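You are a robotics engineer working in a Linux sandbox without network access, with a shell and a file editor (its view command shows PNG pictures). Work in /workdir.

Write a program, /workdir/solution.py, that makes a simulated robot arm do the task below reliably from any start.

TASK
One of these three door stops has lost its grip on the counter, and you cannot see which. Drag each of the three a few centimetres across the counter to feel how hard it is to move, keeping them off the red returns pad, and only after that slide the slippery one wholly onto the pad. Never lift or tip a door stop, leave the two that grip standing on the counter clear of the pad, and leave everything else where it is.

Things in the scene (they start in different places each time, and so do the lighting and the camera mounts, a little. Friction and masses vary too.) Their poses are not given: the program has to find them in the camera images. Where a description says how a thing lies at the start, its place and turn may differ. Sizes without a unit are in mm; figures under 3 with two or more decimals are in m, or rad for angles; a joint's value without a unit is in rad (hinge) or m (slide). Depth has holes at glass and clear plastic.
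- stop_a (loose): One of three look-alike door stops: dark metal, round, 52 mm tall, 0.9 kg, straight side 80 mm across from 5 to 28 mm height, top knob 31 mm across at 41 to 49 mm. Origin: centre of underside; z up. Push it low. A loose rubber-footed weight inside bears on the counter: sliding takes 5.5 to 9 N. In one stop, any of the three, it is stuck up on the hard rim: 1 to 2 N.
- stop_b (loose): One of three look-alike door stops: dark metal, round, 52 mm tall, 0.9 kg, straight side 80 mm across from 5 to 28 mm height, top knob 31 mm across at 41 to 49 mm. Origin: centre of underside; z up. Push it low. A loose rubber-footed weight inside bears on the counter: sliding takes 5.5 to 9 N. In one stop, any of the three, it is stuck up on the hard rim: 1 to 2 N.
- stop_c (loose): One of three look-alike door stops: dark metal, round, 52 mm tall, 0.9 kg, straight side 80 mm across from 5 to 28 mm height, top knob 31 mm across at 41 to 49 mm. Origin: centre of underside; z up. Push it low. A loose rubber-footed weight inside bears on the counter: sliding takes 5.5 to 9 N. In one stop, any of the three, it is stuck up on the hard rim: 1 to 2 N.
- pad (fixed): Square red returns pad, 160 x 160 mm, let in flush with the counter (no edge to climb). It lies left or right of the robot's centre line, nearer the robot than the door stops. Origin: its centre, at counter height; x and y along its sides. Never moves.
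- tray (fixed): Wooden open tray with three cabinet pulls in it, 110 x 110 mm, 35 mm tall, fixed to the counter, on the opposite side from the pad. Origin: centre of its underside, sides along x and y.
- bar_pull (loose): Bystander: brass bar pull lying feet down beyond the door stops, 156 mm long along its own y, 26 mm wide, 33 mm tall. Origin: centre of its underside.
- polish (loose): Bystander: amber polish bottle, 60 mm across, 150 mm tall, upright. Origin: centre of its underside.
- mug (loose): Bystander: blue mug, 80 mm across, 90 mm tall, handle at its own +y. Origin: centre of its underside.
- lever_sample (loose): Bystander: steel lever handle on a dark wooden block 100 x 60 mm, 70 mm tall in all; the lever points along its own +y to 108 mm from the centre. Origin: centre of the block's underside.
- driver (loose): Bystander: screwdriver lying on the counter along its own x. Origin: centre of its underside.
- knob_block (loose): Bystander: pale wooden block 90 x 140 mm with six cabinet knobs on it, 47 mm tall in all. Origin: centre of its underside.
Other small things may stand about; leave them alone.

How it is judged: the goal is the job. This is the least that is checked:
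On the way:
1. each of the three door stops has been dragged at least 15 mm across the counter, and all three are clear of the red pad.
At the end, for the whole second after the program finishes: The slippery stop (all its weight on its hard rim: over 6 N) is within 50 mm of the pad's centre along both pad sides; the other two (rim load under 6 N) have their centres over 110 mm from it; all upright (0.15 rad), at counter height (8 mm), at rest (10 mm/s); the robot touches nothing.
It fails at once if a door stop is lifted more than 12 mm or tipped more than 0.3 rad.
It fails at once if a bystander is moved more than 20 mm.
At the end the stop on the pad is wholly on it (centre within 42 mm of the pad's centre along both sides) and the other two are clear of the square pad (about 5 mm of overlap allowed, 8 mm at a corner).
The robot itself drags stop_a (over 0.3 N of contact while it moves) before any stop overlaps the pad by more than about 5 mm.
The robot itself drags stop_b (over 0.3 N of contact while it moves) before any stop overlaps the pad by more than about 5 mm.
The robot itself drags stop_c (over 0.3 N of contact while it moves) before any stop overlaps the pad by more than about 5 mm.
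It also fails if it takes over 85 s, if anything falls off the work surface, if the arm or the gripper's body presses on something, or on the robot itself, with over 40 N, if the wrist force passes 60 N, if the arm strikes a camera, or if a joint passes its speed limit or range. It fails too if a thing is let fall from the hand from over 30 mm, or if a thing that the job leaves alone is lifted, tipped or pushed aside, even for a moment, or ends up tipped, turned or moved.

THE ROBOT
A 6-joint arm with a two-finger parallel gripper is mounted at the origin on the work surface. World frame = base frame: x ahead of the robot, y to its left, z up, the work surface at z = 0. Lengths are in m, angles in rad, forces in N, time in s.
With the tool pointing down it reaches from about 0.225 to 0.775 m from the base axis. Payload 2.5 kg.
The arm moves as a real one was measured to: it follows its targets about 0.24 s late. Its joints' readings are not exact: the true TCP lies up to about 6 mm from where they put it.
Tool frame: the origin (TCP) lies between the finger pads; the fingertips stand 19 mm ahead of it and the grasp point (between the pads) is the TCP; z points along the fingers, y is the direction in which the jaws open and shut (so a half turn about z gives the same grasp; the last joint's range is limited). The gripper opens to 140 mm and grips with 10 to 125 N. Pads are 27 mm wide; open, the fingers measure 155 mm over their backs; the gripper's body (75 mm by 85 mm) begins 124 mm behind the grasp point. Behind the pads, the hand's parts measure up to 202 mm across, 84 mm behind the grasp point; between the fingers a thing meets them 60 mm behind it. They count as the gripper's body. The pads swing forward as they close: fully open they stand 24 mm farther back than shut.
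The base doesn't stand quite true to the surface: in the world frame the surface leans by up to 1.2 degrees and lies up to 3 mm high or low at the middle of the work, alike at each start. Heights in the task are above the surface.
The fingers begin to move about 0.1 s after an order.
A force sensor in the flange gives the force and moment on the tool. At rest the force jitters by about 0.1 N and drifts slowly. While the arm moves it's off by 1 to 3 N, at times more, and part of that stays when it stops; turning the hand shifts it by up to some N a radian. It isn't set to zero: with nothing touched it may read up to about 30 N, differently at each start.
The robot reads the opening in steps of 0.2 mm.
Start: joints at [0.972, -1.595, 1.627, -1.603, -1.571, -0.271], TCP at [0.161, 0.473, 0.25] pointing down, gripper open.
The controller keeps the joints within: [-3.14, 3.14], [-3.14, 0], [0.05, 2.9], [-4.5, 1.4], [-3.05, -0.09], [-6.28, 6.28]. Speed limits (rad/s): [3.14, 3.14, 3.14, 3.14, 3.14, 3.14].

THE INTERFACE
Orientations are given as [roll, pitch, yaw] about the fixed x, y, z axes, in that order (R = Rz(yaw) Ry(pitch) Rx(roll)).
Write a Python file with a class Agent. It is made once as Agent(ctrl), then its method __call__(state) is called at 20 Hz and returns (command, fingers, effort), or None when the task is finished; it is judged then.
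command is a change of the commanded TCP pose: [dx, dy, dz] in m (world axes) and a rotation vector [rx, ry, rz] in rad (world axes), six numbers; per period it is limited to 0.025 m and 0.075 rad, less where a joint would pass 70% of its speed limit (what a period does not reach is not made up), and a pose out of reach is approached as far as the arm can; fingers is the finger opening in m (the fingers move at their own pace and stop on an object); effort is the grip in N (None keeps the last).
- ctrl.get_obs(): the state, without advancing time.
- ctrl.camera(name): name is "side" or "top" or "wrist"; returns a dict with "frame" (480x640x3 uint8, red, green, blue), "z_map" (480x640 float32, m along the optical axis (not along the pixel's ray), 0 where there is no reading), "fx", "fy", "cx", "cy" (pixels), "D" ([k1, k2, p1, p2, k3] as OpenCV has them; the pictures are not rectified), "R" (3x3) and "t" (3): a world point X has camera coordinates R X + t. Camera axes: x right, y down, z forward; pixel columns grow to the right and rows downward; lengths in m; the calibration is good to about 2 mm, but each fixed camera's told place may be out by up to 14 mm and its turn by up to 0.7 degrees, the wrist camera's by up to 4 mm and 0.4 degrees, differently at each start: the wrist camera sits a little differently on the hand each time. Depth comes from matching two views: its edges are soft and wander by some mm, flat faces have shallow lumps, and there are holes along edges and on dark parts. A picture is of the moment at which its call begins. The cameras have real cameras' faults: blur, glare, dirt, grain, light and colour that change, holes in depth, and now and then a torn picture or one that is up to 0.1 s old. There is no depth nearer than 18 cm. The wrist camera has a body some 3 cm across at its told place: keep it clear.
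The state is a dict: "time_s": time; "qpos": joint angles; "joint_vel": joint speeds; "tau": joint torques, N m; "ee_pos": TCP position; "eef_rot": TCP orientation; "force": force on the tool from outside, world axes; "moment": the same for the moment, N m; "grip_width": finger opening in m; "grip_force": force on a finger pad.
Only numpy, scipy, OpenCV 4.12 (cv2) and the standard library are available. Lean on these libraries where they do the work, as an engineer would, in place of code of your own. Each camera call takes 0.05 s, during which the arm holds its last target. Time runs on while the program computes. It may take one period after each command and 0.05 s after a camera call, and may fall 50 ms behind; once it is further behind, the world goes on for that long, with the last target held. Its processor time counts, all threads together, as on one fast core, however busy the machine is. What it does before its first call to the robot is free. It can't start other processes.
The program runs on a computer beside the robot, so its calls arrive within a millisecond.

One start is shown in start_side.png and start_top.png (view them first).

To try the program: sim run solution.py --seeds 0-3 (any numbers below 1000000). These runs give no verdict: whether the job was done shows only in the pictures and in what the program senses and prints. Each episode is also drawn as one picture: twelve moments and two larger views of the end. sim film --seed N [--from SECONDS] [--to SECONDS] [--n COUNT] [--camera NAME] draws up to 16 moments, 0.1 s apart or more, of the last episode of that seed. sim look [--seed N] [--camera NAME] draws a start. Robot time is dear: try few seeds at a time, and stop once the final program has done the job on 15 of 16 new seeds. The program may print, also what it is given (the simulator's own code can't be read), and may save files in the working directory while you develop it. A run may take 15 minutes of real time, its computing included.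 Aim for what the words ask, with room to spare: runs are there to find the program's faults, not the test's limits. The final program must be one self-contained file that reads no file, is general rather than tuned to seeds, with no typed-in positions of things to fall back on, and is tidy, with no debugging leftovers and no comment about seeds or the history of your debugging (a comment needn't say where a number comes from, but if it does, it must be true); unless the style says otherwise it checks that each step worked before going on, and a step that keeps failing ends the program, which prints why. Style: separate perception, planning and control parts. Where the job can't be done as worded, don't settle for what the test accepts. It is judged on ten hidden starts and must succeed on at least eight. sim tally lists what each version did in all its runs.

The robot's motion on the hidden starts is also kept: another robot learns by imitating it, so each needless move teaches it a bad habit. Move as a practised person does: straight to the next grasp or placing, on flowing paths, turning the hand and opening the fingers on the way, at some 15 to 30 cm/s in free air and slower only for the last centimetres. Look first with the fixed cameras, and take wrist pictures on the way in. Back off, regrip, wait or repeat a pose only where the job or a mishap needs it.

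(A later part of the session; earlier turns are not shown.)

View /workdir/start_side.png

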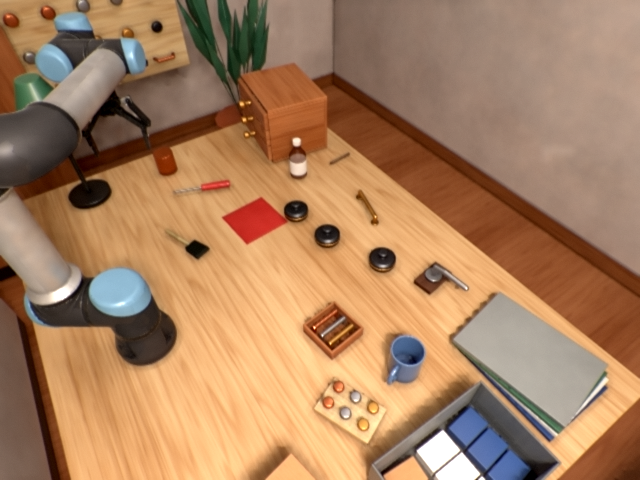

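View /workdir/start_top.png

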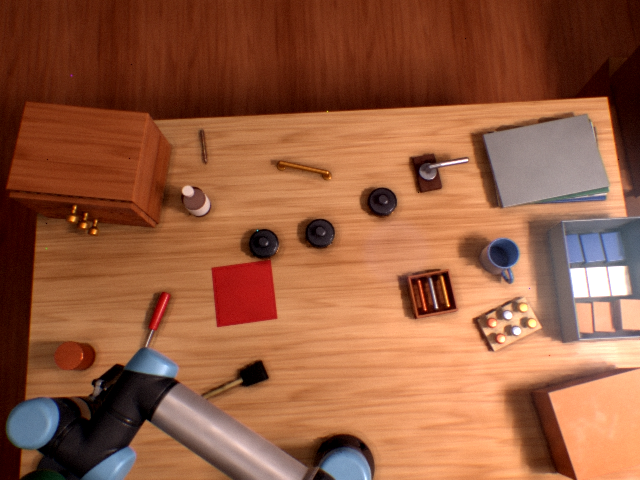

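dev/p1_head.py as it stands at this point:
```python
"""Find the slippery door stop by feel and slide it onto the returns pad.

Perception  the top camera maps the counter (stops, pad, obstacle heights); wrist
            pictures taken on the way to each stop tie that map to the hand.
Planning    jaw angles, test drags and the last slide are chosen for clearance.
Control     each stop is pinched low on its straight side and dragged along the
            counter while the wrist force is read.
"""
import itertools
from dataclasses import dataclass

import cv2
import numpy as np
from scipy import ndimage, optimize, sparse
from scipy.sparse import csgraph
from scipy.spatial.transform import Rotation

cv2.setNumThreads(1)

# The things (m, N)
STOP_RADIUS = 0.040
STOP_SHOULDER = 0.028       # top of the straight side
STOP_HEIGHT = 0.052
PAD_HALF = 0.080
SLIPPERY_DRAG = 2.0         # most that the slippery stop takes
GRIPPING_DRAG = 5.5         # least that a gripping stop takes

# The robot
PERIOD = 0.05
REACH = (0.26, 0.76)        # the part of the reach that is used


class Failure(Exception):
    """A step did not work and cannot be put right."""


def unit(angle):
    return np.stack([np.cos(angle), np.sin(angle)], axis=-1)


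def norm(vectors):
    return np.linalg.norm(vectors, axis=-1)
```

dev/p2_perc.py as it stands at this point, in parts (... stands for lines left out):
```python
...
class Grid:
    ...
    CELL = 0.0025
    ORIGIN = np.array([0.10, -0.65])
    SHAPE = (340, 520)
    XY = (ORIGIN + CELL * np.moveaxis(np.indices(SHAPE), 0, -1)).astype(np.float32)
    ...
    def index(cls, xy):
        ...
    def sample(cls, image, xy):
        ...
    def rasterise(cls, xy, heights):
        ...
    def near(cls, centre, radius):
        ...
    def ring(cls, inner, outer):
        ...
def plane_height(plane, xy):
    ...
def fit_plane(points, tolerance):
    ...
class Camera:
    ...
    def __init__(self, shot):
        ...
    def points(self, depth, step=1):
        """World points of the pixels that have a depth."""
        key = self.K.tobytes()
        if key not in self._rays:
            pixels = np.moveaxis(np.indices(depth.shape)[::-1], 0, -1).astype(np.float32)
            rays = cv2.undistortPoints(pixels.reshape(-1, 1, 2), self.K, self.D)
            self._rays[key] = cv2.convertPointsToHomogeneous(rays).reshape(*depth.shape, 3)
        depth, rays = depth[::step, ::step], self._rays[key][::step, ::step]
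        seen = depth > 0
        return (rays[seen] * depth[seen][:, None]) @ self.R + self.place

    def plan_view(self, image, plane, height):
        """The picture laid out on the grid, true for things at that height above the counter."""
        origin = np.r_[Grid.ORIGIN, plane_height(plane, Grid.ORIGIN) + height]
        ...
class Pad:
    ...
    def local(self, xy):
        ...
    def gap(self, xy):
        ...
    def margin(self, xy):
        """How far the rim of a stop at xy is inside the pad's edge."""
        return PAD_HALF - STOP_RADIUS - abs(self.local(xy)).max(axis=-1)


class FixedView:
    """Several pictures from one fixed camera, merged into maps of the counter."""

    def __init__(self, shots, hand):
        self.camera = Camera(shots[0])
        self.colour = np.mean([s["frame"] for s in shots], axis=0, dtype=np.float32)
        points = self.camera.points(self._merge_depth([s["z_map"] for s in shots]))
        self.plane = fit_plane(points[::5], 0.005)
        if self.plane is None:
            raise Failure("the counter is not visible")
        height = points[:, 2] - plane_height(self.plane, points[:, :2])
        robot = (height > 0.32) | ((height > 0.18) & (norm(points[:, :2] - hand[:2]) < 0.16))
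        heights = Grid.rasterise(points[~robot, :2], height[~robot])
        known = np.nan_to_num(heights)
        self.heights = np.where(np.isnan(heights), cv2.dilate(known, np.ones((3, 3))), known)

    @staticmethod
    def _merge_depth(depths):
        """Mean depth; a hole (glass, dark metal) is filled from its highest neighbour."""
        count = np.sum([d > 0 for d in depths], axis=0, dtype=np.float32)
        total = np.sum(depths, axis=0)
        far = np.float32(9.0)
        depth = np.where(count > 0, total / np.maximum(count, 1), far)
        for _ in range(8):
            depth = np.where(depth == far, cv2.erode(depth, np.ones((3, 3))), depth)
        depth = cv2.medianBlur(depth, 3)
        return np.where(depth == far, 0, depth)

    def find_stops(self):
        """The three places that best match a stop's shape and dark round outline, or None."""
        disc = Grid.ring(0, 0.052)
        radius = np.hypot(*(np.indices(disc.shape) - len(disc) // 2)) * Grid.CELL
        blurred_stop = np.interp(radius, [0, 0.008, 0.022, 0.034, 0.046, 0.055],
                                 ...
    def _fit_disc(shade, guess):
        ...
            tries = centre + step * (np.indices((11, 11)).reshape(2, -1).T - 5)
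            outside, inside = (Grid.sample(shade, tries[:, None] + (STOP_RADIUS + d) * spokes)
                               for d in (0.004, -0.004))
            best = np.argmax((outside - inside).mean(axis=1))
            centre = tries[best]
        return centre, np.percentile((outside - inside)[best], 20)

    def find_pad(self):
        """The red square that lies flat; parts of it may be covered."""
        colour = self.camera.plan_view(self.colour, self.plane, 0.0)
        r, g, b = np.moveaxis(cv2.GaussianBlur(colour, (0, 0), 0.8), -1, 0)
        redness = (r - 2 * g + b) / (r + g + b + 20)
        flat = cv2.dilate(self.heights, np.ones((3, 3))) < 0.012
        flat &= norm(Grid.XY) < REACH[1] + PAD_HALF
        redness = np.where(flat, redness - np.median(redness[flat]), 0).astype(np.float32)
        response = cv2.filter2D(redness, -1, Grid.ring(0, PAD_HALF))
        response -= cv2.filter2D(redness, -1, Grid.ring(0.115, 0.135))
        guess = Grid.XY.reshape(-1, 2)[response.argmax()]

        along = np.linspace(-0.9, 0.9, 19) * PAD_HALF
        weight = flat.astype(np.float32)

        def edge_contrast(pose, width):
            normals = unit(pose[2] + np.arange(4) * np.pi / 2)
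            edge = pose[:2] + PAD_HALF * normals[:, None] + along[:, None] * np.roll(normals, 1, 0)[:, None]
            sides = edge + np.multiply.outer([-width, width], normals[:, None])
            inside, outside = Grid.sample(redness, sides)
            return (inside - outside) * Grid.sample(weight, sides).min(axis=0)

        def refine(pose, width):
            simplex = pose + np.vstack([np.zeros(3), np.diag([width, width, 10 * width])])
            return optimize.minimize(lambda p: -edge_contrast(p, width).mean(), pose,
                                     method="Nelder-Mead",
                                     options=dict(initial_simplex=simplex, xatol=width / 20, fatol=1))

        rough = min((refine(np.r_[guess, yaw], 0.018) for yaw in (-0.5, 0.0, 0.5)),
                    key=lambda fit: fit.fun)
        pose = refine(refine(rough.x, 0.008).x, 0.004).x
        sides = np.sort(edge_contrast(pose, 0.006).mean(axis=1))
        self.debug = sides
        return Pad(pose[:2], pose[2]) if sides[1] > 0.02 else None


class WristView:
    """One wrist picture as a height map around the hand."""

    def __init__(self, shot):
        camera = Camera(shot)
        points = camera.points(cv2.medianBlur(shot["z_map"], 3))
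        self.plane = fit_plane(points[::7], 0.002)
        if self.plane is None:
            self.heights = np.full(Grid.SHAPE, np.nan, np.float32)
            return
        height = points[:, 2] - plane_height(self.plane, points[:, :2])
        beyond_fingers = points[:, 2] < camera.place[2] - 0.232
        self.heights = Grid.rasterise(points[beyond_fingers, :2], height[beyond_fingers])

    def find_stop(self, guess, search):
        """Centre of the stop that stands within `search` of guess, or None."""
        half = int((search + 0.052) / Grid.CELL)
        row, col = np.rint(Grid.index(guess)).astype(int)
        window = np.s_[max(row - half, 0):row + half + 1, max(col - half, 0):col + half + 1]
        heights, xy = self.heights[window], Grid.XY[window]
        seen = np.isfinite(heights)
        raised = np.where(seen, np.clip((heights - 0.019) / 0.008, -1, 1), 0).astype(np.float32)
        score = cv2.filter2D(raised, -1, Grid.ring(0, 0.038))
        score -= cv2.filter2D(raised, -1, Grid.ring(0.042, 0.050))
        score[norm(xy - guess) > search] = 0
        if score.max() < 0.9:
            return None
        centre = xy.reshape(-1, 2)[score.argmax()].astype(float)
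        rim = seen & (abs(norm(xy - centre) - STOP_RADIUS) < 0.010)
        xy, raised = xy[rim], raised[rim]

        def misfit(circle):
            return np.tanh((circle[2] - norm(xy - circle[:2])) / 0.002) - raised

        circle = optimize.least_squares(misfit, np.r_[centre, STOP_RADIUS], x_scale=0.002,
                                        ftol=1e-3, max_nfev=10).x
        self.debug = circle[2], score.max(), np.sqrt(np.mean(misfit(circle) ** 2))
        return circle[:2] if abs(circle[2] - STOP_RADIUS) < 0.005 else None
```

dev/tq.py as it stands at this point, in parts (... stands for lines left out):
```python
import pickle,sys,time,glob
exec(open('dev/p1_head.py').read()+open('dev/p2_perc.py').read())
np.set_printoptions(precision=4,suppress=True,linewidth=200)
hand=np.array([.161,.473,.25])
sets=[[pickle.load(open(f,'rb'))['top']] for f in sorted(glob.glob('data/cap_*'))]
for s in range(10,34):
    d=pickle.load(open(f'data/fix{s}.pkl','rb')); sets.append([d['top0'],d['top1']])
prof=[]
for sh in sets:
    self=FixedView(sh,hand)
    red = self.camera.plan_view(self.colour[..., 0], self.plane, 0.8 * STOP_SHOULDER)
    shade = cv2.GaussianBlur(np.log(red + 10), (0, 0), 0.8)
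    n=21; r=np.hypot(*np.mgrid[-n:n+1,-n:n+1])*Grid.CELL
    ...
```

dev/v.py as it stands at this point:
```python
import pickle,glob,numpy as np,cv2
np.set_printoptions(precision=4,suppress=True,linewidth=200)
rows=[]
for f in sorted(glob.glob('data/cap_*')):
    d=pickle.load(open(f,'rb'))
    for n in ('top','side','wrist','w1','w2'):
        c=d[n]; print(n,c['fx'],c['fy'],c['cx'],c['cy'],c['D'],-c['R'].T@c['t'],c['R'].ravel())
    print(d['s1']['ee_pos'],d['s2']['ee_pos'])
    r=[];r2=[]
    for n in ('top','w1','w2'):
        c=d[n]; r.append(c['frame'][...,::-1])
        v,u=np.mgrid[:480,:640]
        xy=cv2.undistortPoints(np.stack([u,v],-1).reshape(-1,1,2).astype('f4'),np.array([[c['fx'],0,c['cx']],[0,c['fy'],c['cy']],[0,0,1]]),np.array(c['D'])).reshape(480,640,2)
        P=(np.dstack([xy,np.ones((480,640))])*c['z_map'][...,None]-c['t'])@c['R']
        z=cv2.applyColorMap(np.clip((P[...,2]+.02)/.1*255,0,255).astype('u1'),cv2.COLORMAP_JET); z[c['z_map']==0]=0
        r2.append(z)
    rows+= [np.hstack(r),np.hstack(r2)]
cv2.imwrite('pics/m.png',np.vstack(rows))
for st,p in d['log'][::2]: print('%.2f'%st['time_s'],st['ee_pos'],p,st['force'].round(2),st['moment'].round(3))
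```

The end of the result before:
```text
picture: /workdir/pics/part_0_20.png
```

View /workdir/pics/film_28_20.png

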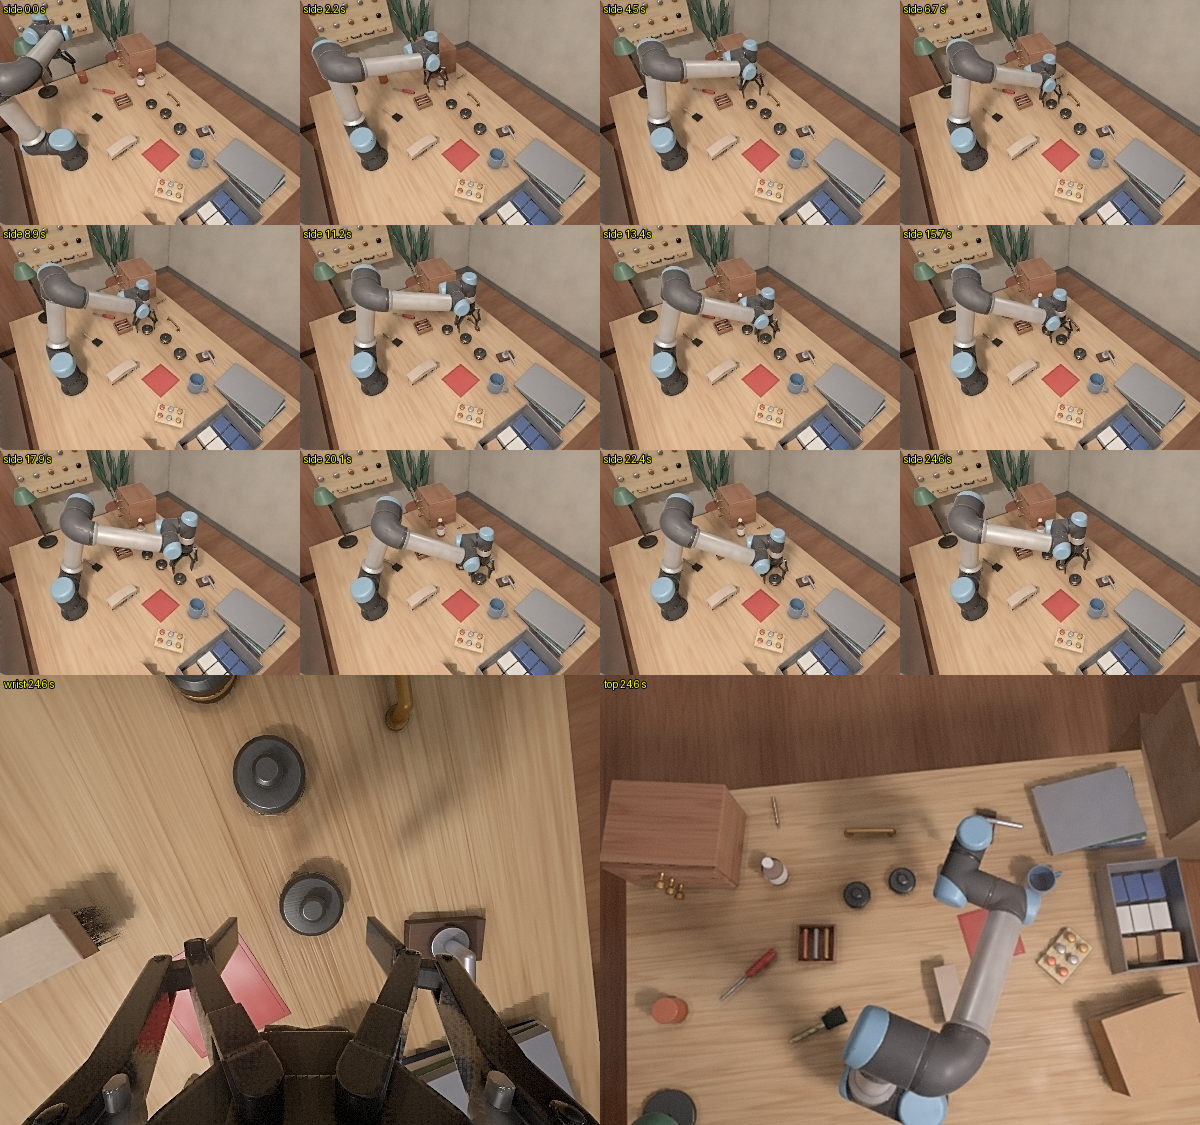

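```bash
cd /workdir; cat > dev/p1_head.py <<'E'
"""Find the slippery door stop by feel and slide it onto the returns pad.

Perception  The top camera maps the counter: stops, pad and obstacle heights. Wrist
            pictures taken on the way to each stop tie that map to the hand.
Planning    The order and direction of the three test drags, the last slide and the
            moves between them are chosen for clearance and for little travel.
Control     The open hand straddles a stop and one finger pushes it low while the
            wrist sensor is read. The stop that went most easily is then pinched
            lightly, kept down on the counter and slid onto the pad.

Units are m, rad, N and s. A pose is (x, y, z, yaw) of the TCP, pointing down.
"""
import itertools
from dataclasses import dataclass

import cv2
import numpy as np
from scipy import ndimage, optimize, sparse
from scipy.sparse import csgraph
from scipy.spatial.transform import Rotation

cv2.setNumThreads(1)

STOP_RADIUS = 0.040
STOP_SHOULDER = 0.028       # top of a stop's straight side
PAD_HALF = 0.080

PERIOD = 0.05
REACH = (0.26, 0.76)        # the part of the arm's reach that is used
OPEN = 0.100                # opening with which the fingers straddle a stop
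SLACK = OPEN / 2 - STOP_RADIUS
TIP_AHEAD = 0.008           # fingertips ahead of the TCP at that opening
WORK_HEIGHT = 0.021         # TCP over the counter while a stop is moved
RISE_HEIGHT = 0.055         # the hand leaves a stop straight up to this height
DROP_HEIGHT = 0.080         # and comes straight down on the next from this one


class Failure(Exception):
    """A step did not work and cannot be put right."""


def unit(angle):
    return np.stack([np.cos(angle), np.sin(angle)], axis=-1)


def norm(vectors):
    return np.linalg.norm(vectors, axis=-1)


def smoothstep(x):
    x = np.clip(x, 0, 1)
    return x * x * (3 - 2 * x)


def jaw_turn(angle):
    """The least turn that does for the jaws what a turn by this angle does."""
    return (angle + np.pi / 2) % np.pi - np.pi / 2


E
python3 - <<'E'
s=open('/workdir/dev/p2_perc.py').read()
a=s.index('    def find_pad(self):')
s=s[:a]
# move Pad fitting into the Pad class
s=s.replace('''        return PAD_HALF - STOP_RADIUS - abs(self.local(xy)).max(axis=-1)
''','''        return PAD_HALF - STOP_RADIUS - abs(self.local(xy)).max(axis=-1)


def find_pad(colour, flat, expected=None):
    """The red square in a plan view, or None. Only `flat` cells count: parts may be covered."""
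    r, g, b = np.moveaxis(cv2.GaussianBlur(colour.astype(np.float32), (0, 0), 0.8), -1, 0)
    redness = (r - 2 * g + b) / (r + g + b + 20)
    weight = flat.astype(np.float32)
    redness = (redness - np.median(redness[flat])) * weight
    along = np.linspace(-0.9, 0.9, 19)[:, None] * PAD_HALF

    def edge_contrast(pose, width):
        normals = unit(pose[2] + np.arange(4) * np.pi / 2)[:, None]
        edges = pose[:2] + PAD_HALF * normals + along * np.roll(normals, 1, axis=0)
        sides = edges + np.multiply.outer([-width, width], normals)
        inside, outside = Grid.sample(redness, sides)
        return (inside - outside) * Grid.sample(weight, sides).min(axis=0)

    def refine(pose, width):
        simplex = pose + np.vstack([np.zeros(3), np.diag([width, width, 10 * width])])
        return optimize.minimize(lambda p: -edge_contrast(p, width).mean(), pose,
                                 method="Nelder-Mead",
                                 options=dict(initial_simplex=simplex, xatol=width / 5, fatol=1))

    if expected is None:
        response = cv2.filter2D(redness, -1, Grid.ring(0, PAD_HALF))
        response -= cv2.filter2D(redness, -1, Grid.ring(0.115, 0.135))
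        guess = Grid.XY.reshape(-1, 2)[response.argmax()]
        pose = min((refine(np.r_[guess, yaw], 0.018) for yaw in (-0.5, 0.0, 0.5)),
                   key=lambda fit: fit.fun).x
    else:
        pose = np.r_[expected.centre, expected.yaw]
    pose = refine(refine(pose, 0.008).x, 0.003).x
    sides = np.sort(edge_contrast(pose, 0.006).mean(axis=1))
    return Pad(pose[:2], pose[2]) if sides[1] > 0.02 else None
''')
s+='''    def find_pad(self):
        flat = cv2.dilate(self.heights, np.ones((3, 3))) < 0.012
        flat &= norm(Grid.XY) < REACH[1] + PAD_HALF
        return find_pad(self.camera.plan_view(self.colour, self.plane, 0.0), flat)

    def obstacles(self):
        """Heights of what stands out of the depth noise."""
        return without_specks(self.heights, 0.010, 16)


class WristView:
    """One wrist picture."""
    FINGERS = 0.232         # what is less than this far below the camera may be a finger
    STOP_SEEN = 0.0417      # radius that a stop seems to have, with the depth's soft edges

    def __init__(self, shot):
        self.camera, self.frame = Camera(shot), shot["frame"]
        self.depth = cv2.medianBlur(shot["z_map"], 3)
        self.plane = fit_plane(self.camera.points(self.depth, step=4), 0.002)

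    def _heights(self, depth):
        points = self.camera.points(depth)
        points = points[points[:, 2] < self.camera.place[2] - self.FINGERS]
        return Grid.rasterise(points[:, :2], points[:, 2] - plane_height(self.plane, points[:, :2]))

    def find_stop(self, guess, search):
        """Centre of the underside (x, y, z) of the stop within `search` of guess, or None."""
        if self.plane is None:
            return None
        half = search + 0.052
        corners = guess + half * np.array([[-1, -1], [-1, 1], [1, 1], [1, -1]])
        mask = np.zeros(self.depth.shape, np.uint8)
        outline = [self.camera.pixels(np.c_[corners, plane_height(self.plane, corners) + height])
                   for height in (0.0, 0.05)]
        cv2.fillConvexPoly(mask, cv2.convexHull(np.vstack(outline).astype(np.int32)), 1)
        low, high = np.clip(Grid.index([guess - half, guess + half]), 0, Grid.SHAPE).astype(int)
        window = np.s_[low[0]:high[0], low[1]:high[1]]
        heights, xy = self._heights(self.depth * mask)[window], Grid.XY[window]

        raised = np.nan_to_num(np.clip((heights - 0.019) / 0.008, -1, 1))
        score = cv2.filter2D(raised, -1, Grid.ring(0, 0.038))
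        score -= cv2.filter2D(raised, -1, Grid.ring(0.042, 0.050))
        score[norm(xy - guess) > search] = 0
        if score.max() < 1.0:
            return None
        centre = xy.reshape(-1, 2)[score.argmax()].astype(float)
        rim = np.isfinite(heights) & (abs(norm(xy - centre) - STOP_RADIUS) < 0.010)
        xy, raised = xy[rim], raised[rim]
        fit = optimize.least_squares(
            lambda c: np.tanh((self.STOP_SEEN - norm(xy - c)) / 0.002) - raised,
            centre, x_scale=0.002, ftol=1e-3, max_nfev=8)
        self.debug = score.max(), np.sqrt(np.mean(fit.fun ** 2))
        if np.sqrt(np.mean(fit.fun ** 2)) > 0.5:
            return None
        return np.r_[fit.x, plane_height(self.plane, fit.x)]

    def find_pad(self, expected):
        flat = abs(self._heights(self.depth)) < 0.005
        flat = cv2.morphologyEx(flat.astype(np.uint8), cv2.MORPH_CLOSE, np.ones((3, 3))) > 0
        return find_pad(self.camera.plan_view(self.frame, self.plane, 0.0), flat, expected)

    def obstacles(self):
        """Heights of what stands near the hand, down to things a few mm thick."""
        step = cv2.morphologyEx(self.depth, cv2.MORPH_GRADIENT, np.ones((3, 3)))
        heights = np.nan_to_num(self._heights(np.where(step < 0.006, self.depth, 0)))
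        return without_specks(heights * Grid.near(self.camera.place, 0.25), 0.004, 6)


def without_specks(heights, least_height, least_cells):
    _, labels, stats, _ = cv2.connectedComponentsWithStats((heights > least_height).astype(np.uint8))
    keep = stats[:, cv2.CC_STAT_AREA] >= least_cells
    keep[0] = False
    return heights * keep[labels]


class Scene:
    """What is known of the counter, in the frame in which the hand moves.

    The fixed camera's map is good in itself but may be displaced as a whole, so it is
    shifted and turned to agree with the stops as the wrist camera finds them.
    """

    def __init__(self, view, stops, pad):
        self._map_stops, self._map_pad = stops, pad
        self._map = self._without_stops(view.obstacles(), stops)
        self._close_up = np.zeros(Grid.SHAPE, np.float32)
        self._to_hand = np.eye(2, 3)
        self._ties, self._ground, self._slopes = {}, [], []
        self.moved = set()
        self.stops, self.pad, self.plane = stops.copy(), pad, view.plane

    @staticmethod
    def _without_stops(heights, stops):
        return without_specks(heights * ~np.any([Grid.near(c, 0.051) for c in stops], axis=0), 0, 6)

    @property
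    def tied_to_hand(self):
        return bool(self._ties)

    def surface(self, xy):
        return plane_height(self.plane, xy)

    def obstacles(self):
        """Heights of everything but the stops."""
        turn, shift = self._to_hand[:, :2], self._to_hand[:, 2]
        offset = Grid.index(turn @ Grid.ORIGIN + shift)
        warp = np.c_[turn[::-1, ::-1], offset[::-1]]
        return np.maximum(cv2.warpAffine(self._map, warp, Grid.SHAPE[::-1], flags=cv2.INTER_NEAREST),
                          self._close_up)

    def add_fix(self, index, place, view):
        """Take in where the wrist camera has found a stop, and the counter under it."""
        self._ground.append(place)
        self._slopes.append(view.plane[:2])
        ground = np.array(self._ground)
        slope_weight = 0.1      # heights felt far apart outweigh the slope within one picture
        self.plane = np.linalg.lstsq(
            np.vstack([np.c_[ground[:, :2], np.ones(len(ground))], slope_weight * np.eye(2, 3)]),
            np.r_[ground[:, 2], slope_weight * np.mean(self._slopes, axis=0)], rcond=None)[0]
        if index not in self.moved:
            self._ties[index] = place[:2]
            self._register()
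        self.stops[index] = place[:2]

    def add_close_up(self, view):
        self._close_up = np.maximum(self._close_up, self._without_stops(view.obstacles(), self.stops))

    def move_stop(self, index, xy):
        self.moved.add(index)
        self.stops[index] = xy

    def _register(self):
        mapped, seen = self._map_stops[list(self._ties)], np.array(list(self._ties.values()))
        a, b = mapped - mapped.mean(axis=0), seen - seen.mean(axis=0)
        stiffness = 0.1         # keeps the turn small while the ties lie close together
        angle = np.sum(a[:, 0] * b[:, 1] - a[:, 1] * b[:, 0]) / (np.sum(a * a) + stiffness)
        turn = np.array([unit(angle), unit(angle + np.pi / 2)]).T
        shift = seen.mean(axis=0) - turn @ mapped.mean(axis=0)
        self._to_hand = np.c_[turn, shift]
        self.pad = Pad(turn @ self._map_pad.centre + shift, self._map_pad.yaw + angle)
        for index in set(range(len(self.stops))) - self.moved:
            self.stops[index] = turn @ self._map_stops[index] + shift


'''
s=s.replace('''        return (rays[seen] * depth[seen][:, None]) @ self.R + self.place
''','''        return (rays[seen] * depth[seen][:, None]) @ self.R + self.place

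    def pixels(self, points):
        return cv2.projectPoints(points, cv2.Rodrigues(self.R)[0], self.t, self.K, self.D)[0][:, 0]
''')
open('/workdir/dev/p2_perc.py','w').write(s)
E
cat > dev/p3_plan.py <<'E'
# -------------------------------------------------------------------- planning

def hand_discs():
    """The open hand as rows of: offset along the tool's x and y, radius, height over the tips."""
    fingers = [(x, side * (OPEN / 2 + 0.004), 0.005, 0.0)
               for side in (-1, 1) for x in (-0.009, 0.0, 0.009)]
    links = [(0.0, y, 0.020, 0.048) for y in np.linspace(-1, 1, 5) * (OPEN / 2 + 0.012)]
    body, camera = (0.0, 0.0, 0.055, 0.130), (0.078, 0.0, 0.030, 0.185)
    return np.array(fingers + links + [body, camera])


HAND = hand_discs()
FINGERS = HAND[:, 3] == 0


def hand_points(xy, yaw):
    """Centres of the hand's discs, shaped (..., disc, 2)."""
    yaw = np.asarray(yaw)[..., None]
    return (np.asarray(xy)[..., None, :] + HAND[:, :1] * unit(yaw)
            + HAND[:, 1:2] * unit(yaw - np.pi / 2))


def finger_room(xy, yaw, stops):
    """Room between the fingers at poses (...) and each of the stops, shaped (..., stop)."""
    points = hand_points(xy, yaw)[..., FINGERS, None, :]
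    return norm(points - stops).min(axis=-2) - HAND[0, 2] - STOP_RADIUS


class Clearance:
    """Distances to the obstacles that reach each of several heights."""
    LEVELS = np.array([0.0, 0.025, 0.048, 0.075, 0.100, 0.125, 0.160, 0.200])
    HEADROOM = 0.012

    def __init__(self, heights):
        self.maps = Grid.CELL * np.array([
            cv2.distanceTransform((heights <= level).astype(np.uint8), cv2.DIST_L2, 5).clip(0, 400)
            for level in self.LEVELS])

    def _lookup(self, level, xy):
        cells = np.clip(np.rint(Grid.index(xy)).astype(int), 0, np.subtract(Grid.SHAPE, 1))
        return self.maps[level, cells[..., 0], cells[..., 1]]

    def stop(self, xy):
        return self._lookup(0, xy) - STOP_RADIUS

    def hand(self, xy, yaw, height=WORK_HEIGHT):
        """Least room around the open hand with its TCP at that height over the counter."""
        underside = np.asarray(height)[..., None] - TIP_AHEAD + HAND[:, 3] - self.HEADROOM
        level = np.maximum(np.searchsorted(self.LEVELS, underside, side="right") - 1, 0)
        return (self._lookup(level, hand_points(xy, yaw)) - HAND[:, 2]).min(axis=-1)


FORBIDDEN = 1000.0
LEAST_ROOM = 0.002
TURN_COST, TRAVEL_COST = 1.0, 4.0       # per rad and per m


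def crowding(room, wanted=0.022):
    """Cost of passing something with this much room."""
    return (np.maximum(wanted - room, 0) / 0.008) ** 2 + FORBIDDEN * (room < LEAST_ROOM)


@dataclass
class Drag:
    """A test push along the jaws' own direction."""
    stop: int
    heading: float
    length: float

    @property
    def yaw(self):
        return self.heading + np.pi / 2


class DragOptions:
    """All the ways of dragging one stop, and their costs."""

    def __init__(self, scene, clearance, index):
        self.heading = np.tile(np.radians(np.arange(0, 360, 10.0)), 2)
        self.length = np.repeat([0.032, 0.050], 36)
        start, way = scene.stops[index], unit(self.heading)[:, None]
        share = np.linspace(0, 1, 5)
        self.stop_path = start + (self.length[:, None] * share)[..., None] * way
        self.hand_path = start + ((self.length[:, None] + SLACK) * share)[..., None] * way
        self.yaw = self.heading[:, None] + np.pi / 2
        self.end = self.stop_path[:, -1]

        hand_room = np.minimum(clearance.hand(self.hand_path, self.yaw),
                               clearance.hand(self.hand_path, self.yaw + np.pi))
        gap = scene.pad.gap(self.stop_path)
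        nears_pad = gap[:, 1:].min(axis=1) < min(scene.pad.gap(start), 0.015)
        self.cost = (self._room_cost(hand_room.min(axis=1), clearance.stop(self.stop_path))
                     + crowding(gap[:, -1] - 0.008, wanted=0.018) + FORBIDDEN * nears_pad
                     + FORBIDDEN * (norm(self.hand_path[:, -1]) > REACH[1])
                     + 30 * (self.length - self.length.min()))

    @staticmethod
    def _room_cost(hand_room, stop_room):
        """The last term leaves the stop where it can be slid out again."""
        return (crowding(hand_room) + crowding(stop_room[:, 1:].min(axis=1), wanted=0.012)
                + 20 * np.maximum(0.045 - stop_room[:, -1], 0))

    def cost_beside(self, others):
        """Cost of each way (rows) for each place of another stop (columns)."""
        stop_room = norm(self.stop_path[:, :, None] - others) - 2 * STOP_RADIUS
        return self._room_cost(finger_room(self.hand_path, self.yaw, others).min(axis=1), stop_room)


def plan_drags(scene, clearance, todo, pose):
    """The cheapest order and ways of dragging the stops in todo, the hand being at pose."""
    options = {i: DragOptions(scene, clearance, i) for i in todo}
    others = {i: [j for j in range(len(scene.stops)) if j != i] for i in todo}
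    before = {(i, j): options[i].cost_beside(scene.stops[[j]])[:, 0] for i in todo for j in others[i]}
    after = {(i, j): options[i].cost_beside(options[j].end) for i, j in itertools.permutations(todo, 2)}
    on_pad = {i for i in todo if scene.pad.gap(scene.stops[i]) < 0}

    plans = []
    for order in itertools.permutations(todo):
        ways = np.ix_(*[np.arange(len(options[i].cost)) for i in order])
        total, xy, yaw = 0.0, pose[:2], pose[3]
        for step, (i, way) in enumerate(zip(order, ways)):
            cost = options[i].cost[way] + TRAVEL_COST * norm(scene.stops[i] - xy)
            cost = cost + TURN_COST * abs(jaw_turn(options[i].yaw[way, 0] - yaw))
            cost = cost + 10 * step * (i in on_pad)
            for j in others[i]:
                moved = j in order[:step]
                cost = cost + (after[i, j][way, ways[order.index(j)]] if moved else before[i, j][way])
            total = total + cost
            xy, yaw = options[i].end[way], options[i].yaw[way, 0]
        best = np.unravel_index(total.argmin(), total.shape)
        plans.append((total[best], [Drag(i, options[i].heading[w], options[i].length[w])
                                    for i, w in zip(order, best)]))
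    cost, drags = min(plans, key=lambda plan: plan[0])
    if cost >= FORBIDDEN:
        raise Failure("there is no room to drag the stops without touching something")
    return drags


def drag_room(scene, clearance, drag, yaw):
    """Least room to the bystanders in a planned drag."""
    steps = np.linspace(0, 1, 6)[:, None] * unit(drag.heading)
    start = scene.stops[drag.stop]
    return min(clearance.hand(start + (drag.length + SLACK) * steps, yaw).min(),
               clearance.stop(start + drag.length * steps[2:]).min())


def resample(path, count):
    length = np.r_[0, np.cumsum(norm(np.diff(path[:, :3], axis=0)))]
    return np.column_stack([np.interp(np.linspace(0, length[-1], count), length, column)
                            for column in path.T])


def cheapest_route(room, start, goal):
    """Route over a coarsened grid that is short and keeps away from things."""
    stride = 3
    xy, room = Grid.XY[::stride, ::stride], room[::stride, ::stride]
    toll = 1 + 8 * (np.maximum(0.035 - room, 0) / 0.035) ** 2 + 200 * (room < 0.004)
    toll += 200 * ((norm(xy) < REACH[0]) | (norm(xy) > REACH[1]))
    node = np.arange(toll.size).reshape(toll.shape)
    moves = np.array([(0, 1), (1, -1), (1, 0), (1, 1), (1, 2), (1, -2), (2, 1), (2, -1)])
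    tails = np.tile(node[:-2, 2:-2].ravel(), (len(moves), 1))
    heads = tails + (moves @ [toll.shape[1], 1])[:, None]
    weights = norm(moves)[:, None] * (toll.flat[tails] + toll.flat[heads])
    graph = sparse.csr_matrix((weights.ravel(), (tails.ravel(), heads.ravel())), shape=(toll.size,) * 2)
    first, last = (int(norm(xy - end).argmin()) for end in (start, goal))
    _, toward_goal = csgraph.dijkstra(graph, directed=False, indices=last, return_predecessors=True)
    route = [first]
    while route[-1] != last:
        route.append(toward_goal[route[-1]])
    return np.vstack([start, xy.reshape(-1, 2)[route[1:-1]], goal])


def relax(route, room):
    """Pull a route taut like an elastic band that obstacles push away."""
    count = max(int(norm(np.diff(route, axis=0)).sum() / 0.012), 5)
    band = resample(route, count)
    stretch, bend = (np.diff(np.eye(count), n, axis=0) for n in (1, 2))
    system = np.eye(count) + 2 * stretch.T @ stretch + 15 * bend.T @ bend
    system[[0, -1]] = np.eye(count)[[0, -1]]
    solve = np.linalg.inv(system)
    slopes = np.gradient(cv2.GaussianBlur(room, (0, 0), 2), Grid.CELL)
    for _ in range(40):
        push = np.column_stack([Grid.sample(slope, band[1:-1]) for slope in slopes])
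        band[1:-1] += 0.5 * np.maximum(0.035 - Grid.sample(room, band[1:-1]), 0)[:, None] * push
        band = solve @ band
    return band


def plan_slide(scene, clearance, index, yaw, in_hand):
    """Rows of (x, y, yaw) that take a stop to the best free spot on the pad."""
    others = np.delete(scene.stops, index, axis=0)
    room = np.min([clearance.maps[0], clearance.maps[2] - 0.012]
                  + [norm(Grid.XY - c) - STOP_RADIUS for c in others], axis=0) - STOP_RADIUS
    room = room.astype(np.float32)
    near = Grid.near(scene.pad.centre, PAD_HALF)
    merit = np.minimum(scene.pad.margin(Grid.XY[near]), 1.5 * room[near])
    if merit.max() < 0.002:
        raise Failure("too much of the pad is covered for a stop to stand wholly on it")
    goal = Grid.XY[near][merit.argmax()]
    route = relax(cheapest_route(room, scene.stops[index], goal), room)

    first = np.zeros(1) if in_hand else np.radians(np.arange(-90, 90, 10.0))
    first, then = (a.ravel() for a in np.meshgrid(first, np.radians(np.arange(-90, 91, 15.0))))
    yaws = yaw + first[:, None] + then[:, None] * smoothstep(np.linspace(0, 1, len(route)))
    hand_room = np.minimum(clearance.hand(route, yaws), finger_room(route, yaws, others).min(axis=-1))
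    cost = (crowding(hand_room[:, 1:].min(axis=1)) + (not in_hand) * crowding(hand_room[:, 0])
            + TURN_COST * (abs(first) + 1.5 * abs(then)))
    if cost.min() >= FORBIDDEN or Grid.sample(room, route[1:]).min() < LEAST_ROOM:
        raise Failure("there is no clear way from the slippery stop to the pad")
    return np.c_[route, yaws[cost.argmin()]]


def bezier(points, count):
    t = np.linspace(0, 1, count)[:, None]
    a, b, c, d = np.asarray(points, float)
    return (1 - t) ** 3 * a + 3 * t * (1 - t) * ((1 - t) * b + t * c) + t ** 3 * d


def plan_rise(scene, pose, back, height):
    """Poses up from beside a stop, easing sideways by `back` so that no finger rubs it."""
    z = np.linspace(pose[2], scene.surface(pose[:2]) + height, 20)
    eased = 1 - np.exp(-(z - z[0]) / 0.005)
    return np.c_[pose[:2] + np.outer(eased, back), z, np.full(len(z), pose[3])]


def plan_approach(scene, clearance, pose, back, xy, yaw):
    """Poses along the lowest clear arch from pose to the hand straddling a stop at xy."""
    low = pose[2] - scene.surface(pose[:2]) < RISE_HEIGHT - 0.005
    rise = plan_rise(scene, pose, back, RISE_HEIGHT) if low else pose[None]
    start, ground = rise[-1, :3], scene.surface(xy)
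    yaws = pose[3] + (yaw - pose[3]) * smoothstep(np.linspace(-0.1, 1.25, 60))
    wanted = 0.02 if scene.tied_to_hand else 0.04
    arches = []
    for top in ground + np.arange(0.135, 0.36, 0.025):
        leave = np.r_[start[:2], top] if low else np.r_[(2 * start[:2] + xy) / 3, max(start[2], top)]
        enter = np.r_[xy, max(top, 0.9 * start[2])]
        arch = bezier([start, leave, enter, np.r_[xy, ground + DROP_HEIGHT]], len(yaws))
        room = clearance.hand(arch[:, :2], yaws, arch[:, 2] - scene.surface(arch[:, :2]))
        allowed = np.minimum(wanted, np.minimum(room[0] + norm(arch[:, :2] - start[:2]) / 3,
                                                room[-1] + norm(arch[:, :2] - xy) / 3))
        arches.append((max((allowed - room).max(), 0.005), np.c_[arch, yaws]))
        if arches[-1][0] <= 0.005:
            break
    arch = min(arches, key=lambda item: item[0])[1]
    drop = np.linspace(arch[-1], np.r_[xy, ground + WORK_HEIGHT, yaw], 20)
    return np.vstack([rise[:-1], arch, drop[1:]])


def on_counter(scene, route):
    """Poses at working height for rows of (x, y, yaw)."""
    return np.insert(route, 2, scene.surface(route[:, :2]) + WORK_HEIGHT, axis=1)


class Trajectory:
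    """A path of poses timed to start and end at rest within limits on speed and acceleration."""
    TURN_RATE = 1.0

    def __init__(self, path, speed, acceleration):
        """speed: the limit, as a function of an array of poses."""
        length = norm(np.diff(path[:, :3], axis=0)).sum()
        self.path = resample(path, max(int(length / 0.002), 3))
        step = max(length, 1e-4) / (len(self.path) - 1)
        rate = np.gradient(self.path, step, axis=0)
        bend = ndimage.uniform_filter1d(norm(np.gradient(rate[:, :3], step, axis=0)), 7)
        limit = np.minimum(speed(self.path), np.minimum(np.sqrt(1.5 * acceleration / (bend + 1e-6)),
                                                        self.TURN_RATE / (abs(rate[:, 3]) + 1e-6)))
        limit[[0, -1]] = 0
        gain = 2 * acceleration * step * np.arange(len(limit))
        squared = np.minimum.accumulate(limit ** 2 - gain) + gain
        squared = np.minimum.accumulate((squared + gain)[::-1])[::-1] - gain
        velocity = np.sqrt(np.maximum(squared, 0))
        self.times = np.r_[0, np.cumsum(2 * step / (velocity[1:] + velocity[:-1]))]
        self.duration = self.times[-1]

    def at(self, time):
        return np.array([np.interp(time, self.times, column) for column in self.path.T])


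E
cat > dev/tplan.py <<'E'
import pickle,sys,time,glob
exec(''.join(open('dev/'+f).read() for f in('p1_head.py','p2_perc.py','p3_plan.py')))
np.set_printoptions(precision=3,suppress=True,linewidth=200)
ims=[]; pose=np.array([.161,.473,.25,1.243])
px=lambda p:np.rint(Grid.index(p)[...,::-1]).astype('i4')
for s in range(10,34):
    d=pickle.load(open(f'data/fix{s}.pkl','rb'))
    T=[time.process_time()]; v=FixedView([d['top0'],d['top1']],pose[:3]); sc=Scene(v,v.find_stops(),v.find_pad()); T.append(time.process_time())
    cl=Clearance(sc.obstacles()); T.append(time.process_time())
    dr=plan_drags(sc,cl,[0,1,2],pose); T.append(time.process_time())
    im=v.camera.plan_view(v.colour,v.plane,0.0).astype('u1')[...,::-1].copy()//2+60
    im[sc.obstacles()>0]//=3
    p=pose.copy(); out=[]
    for k,g in enumerate(dr):
        yaw=p[3]+jaw_turn(g.yaw-p[3]); c=sc.stops[g.stop].copy()
        path=plan_approach(sc,cl,p,np.zeros(2),c,yaw)
        hp=c+np.linspace(0,g.length+SLACK,5)[:,None]*unit(g.heading)
        out.append('%d: turn %d room %.0f/%.0f top %.0f'%(g.stop,np.degrees(yaw-p[3]),1000*drag_room(sc,cl,g,yaw),1000*finger_room(hp,yaw,np.delete(sc.stops,g.stop,0)).min(),path[:,2].max()*1000))
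        for q in hand_points(hp[[0,-1]],yaw)[:,FINGERS].reshape(-1,2): cv2.circle(im,px(q),2,(0,255,255),-1)
        sc.move_stop(g.stop,c+g.length*unit(g.heading)); cv2.circle(im,px(sc.stops[g.stop]),16,(255,255,255),1)
        p=np.r_[hp[-1],sc.surface(hp[-1])+WORK_HEIGHT,yaw]
    for i in range(3):
        t=time.process_time()
        try:
            r=plan_slide(sc,cl,i,p[3],i==g.stop); cv2.polylines(im,[px(r[:,:2])],False,(0,255,0))
            o=np.delete(sc.stops,i,0)
            out.append('| %.0f %.0f m%.0f t%d,%d'%(1000*min(cl.stop(r[:,:2]).min(),norm(r[:,None,:2]-o).min()-.08),1000*min(cl.hand(r[:,:2],r[:,2]).min(),finger_room(r[:,:2],r[:,2],o).min()),1000*sc.pad.margin(r[-1,:2]),np.degrees(r[0,2]-p[3]),np.degrees(r[-1,2]-r[0,2])))
        except Failure as e: out.append(str(e))
    print(s,np.diff(T).round(2),round(time.process_time()-t,2),*out)
    ims.append(im[::-1,::-1][10:300,20:500])
cv2.imwrite('pics/m.png',np.vstack([np.hstack(ims[i:i+4]) for i in range(0,24,4)]))
E
OMP_NUM_THREADS=1 python3 dev/tplan.py
```

View /workdir/pics/m.png

```text
10 [2.33 0.02 0.08] 0.03 0: turn -21 room 31/55 top 250 1: turn -9 room 32/20 top 105 2: turn -30 room 13/21 top 106 | 50 31 m39 t0,0 | 30 25 m39 t0,0 | 19 17 m39 t0,0
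11 [0.94 0.02 0.11] 0.1 2: turn 8 room 32/63 top 250 1: turn 0 room 68/60 top 114 0: turn 0 room 114/74 top 113 | 13 23 m21 t0,0 | 13 18 m21 t50,0 | 13 11 m21 t30,0
12 [0.99 0.03 0.1 ] 0.06 0: turn 8 room 49/139 top 250 1: turn 9 room 73/54 top 113 2: turn 50 room 11/67 top 111 | 28 23 m39 t-29,0 | 28 26 m39 t-29,0 | 11 25 m39 t0,-29
13 [0.62 0.02 0.12] 0.05 1: turn -1 room 72/75 top 250 2: turn 0 room 115/21 top 130 0: turn 0 room 21/50 top 128 | 35 26 m40 t0,0 | 29 17 m40 t69,0 | 48 68 m40 t0,0
14 [0.75 0.02 0.07] 0.03 0: turn -1 room 48/82 top 250 1: turn 0 room 61/79 top 121 2: turn 0 room 66/128 top 122 | 48 58 m39 t0,0 | 58 68 m39 t0,0 | 56 45 m39 t0,0
15 [0.66 0.03 0.11] 0.06 0: turn -1 room 12/78 top 250 1: turn 0 room 79/46 top 117 2: turn 0 room 41/47 top 116 | 11 13 m39 t-80,-14 | 34 20 m39 t30,0 | 63 51 m39 t0,0
16 [0.65 0.02 0.09] 0.05 0: turn -31 room 27/52 top 250 2: turn -9 room 7/34 top 118 1: turn -40 room 49/21 top 119 | 29 23 m40 t-20,0 | 50 31 m40 t0,0 | 12 20 m40 t0,0
17 [0.43 0.02 0.09] 0.04 1: turn -1 room 51/117 top 250 0: turn 0 room 59/70 top 108 2: turn 0 room 36/73 top 107 | 29 22 m40 t50,0 | 30 21 m40 t50,0 | 44 27 m40 t0,14
18 [0.52 0.02 0.1 ] 0.05 1: turn -1 room 92/51 top 250 0: turn 0 room 62/51 top 118 2: turn -30 room 20/54 top 116 | 29 28 m39 t0,0 | 51 34 m39 t0,0 | 29 26 m39 t0,0
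19 [0.79 0.03 0.13] 0.06 1: turn -21 room 9/57 top 250 0: turn 49 room 20/65 top 109 2: turn 0 room 54/63 top 108 | 31 16 m39 t-10,0 | 13 19 m39 t-39,0 | 28 11 m39 t0,0
20 [0.79 0.03 0.12] 0.1 2: turn -61 room 13/35 top 250 0: turn 10 room 41/24 top 127 1: turn 0 room 27/31 top 128 | 34 23 m39 t-20,0 | 47 34 m39 t0,0 | 22 19 m39 t0,0
21 [0.63 0.02 0.08] 0.04 0: turn 18 room 56/71 top 250 2: turn 0 room 18/70 top 126 1: turn -19 room 18/57 top 128 | 45 45 m39 t0,0 | 30 11 m39 t0,0 | 29 22 m39 t40,0
22 [0.8  0.02 0.07] 0.03 1: turn -1 room 51/84 top 250 0: turn -20 room 49/34 top 125 2: turn -19 room 11/22 top 124 | 30 21 m39 t-20,0 | 69 48 m39 t0,0 | 18 13 m39 t0,-14
23 [0.96 0.02 0.09] 0.05 2: turn -31 room 94/53 top 250 0: turn 9 room 100/57 top 114 1: turn 0 room 38/63 top 114 | 28 19 m39 t-50,0 | 30 20 m39 t0,-59 | 40 57 m39 t0,0
24 [0.84 0.02 0.07] 0.04 0: turn -1 room 61/96 top 250 1: turn 0 room 121/40 top 109 2: turn 0 room 65/56 top 107 | 42 27 m39 t0,0 | 33 19 m39 t0,0 | 20 21 m39 t0,-45
25 [1.06 0.02 0.06] 0.03 2: turn -11 room 7/44 top 250 0: turn 0 room 97/45 top 98 1: turn -70 room 14/29 top 98 | 18 24 m39 t40,0 | 20 10 m39 t0,0 | 10 23 m39 t50,0
26 [1.71 0.03 0.12] 0.06 1: turn 8 room 45/64 top 250 0: turn 19 room 42/65 top 114 2: turn 60 room 6/24 top 113 | 31 29 m40 t0,0 | 29 22 m40 t0,0 | 9 26 m40 t0,0
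27 [0.65 0.02 0.13] 0.06 1: turn -1 room 19/62 top 250 0: turn 0 room 100/61 top 119 2: turn 0 room 67/66 top 120 | 32 21 m39 t39,0 | 21 18 m39 t50,0 | 74 70 m39 t0,0
28 [0.87 0.03 0.1 ] 0.08 2: turn -1 room 78/39 top 250 0: turn -49 room 4/31 top 121 1: turn 0 room 61/39 top 119 | 13 24 m39 t20,0 | 29 22 m39 t0,0 | 23 31 m39 t0,0
29 [0.89 0.03 0.15] 0.07 2: turn -1 room 38/82 top 250 1: turn 0 room 85/68 top 100 0: turn 0 room 25/65 top 100 | 40 31 m39 t0,0 | 30 26 m39 t0,0 | 82 64 m39 t0,0
30 [0.91 0.02 0.13] 0.06 1: turn -1 room 92/55 top 250 0: turn -9 room 18/31 top 109 2: turn 0 room 84/81 top 110 | 28 32 m39 t0,0 | 39 35 m39 t0,0 | 42 38 m39 t0,0
31 [0.87 0.03 0.15] 0.1 0: turn -21 room 22/79 top 250 2: turn 0 room 53/31 top 126 1: turn 0 room 61/51 top 124 | 7 16 m39 t80,0 | 61 65 m39 t0,0 | 31 24 m39 t-20,0
32 [0.72 0.02 0.11] 0.1 2: turn -11 room 28/45 top 250 0: turn 0 room 32/54 top 124 1: turn 0 room 16/73 top 122 | 29 21 m39 t59,0 | 31 17 m39 t0,0 | 21 20 m39 t69,0
33 [0.53 0.02 0.1 ] 0.05 1: turn -1 room 79/76 top 250 0: turn -20 room 135/56 top 125 2: turn 0 room 19/39 top 123 | 31 41 m39 t0,0 | 60 68 m39 t0,0 | 29 32 m39 t0,0
```

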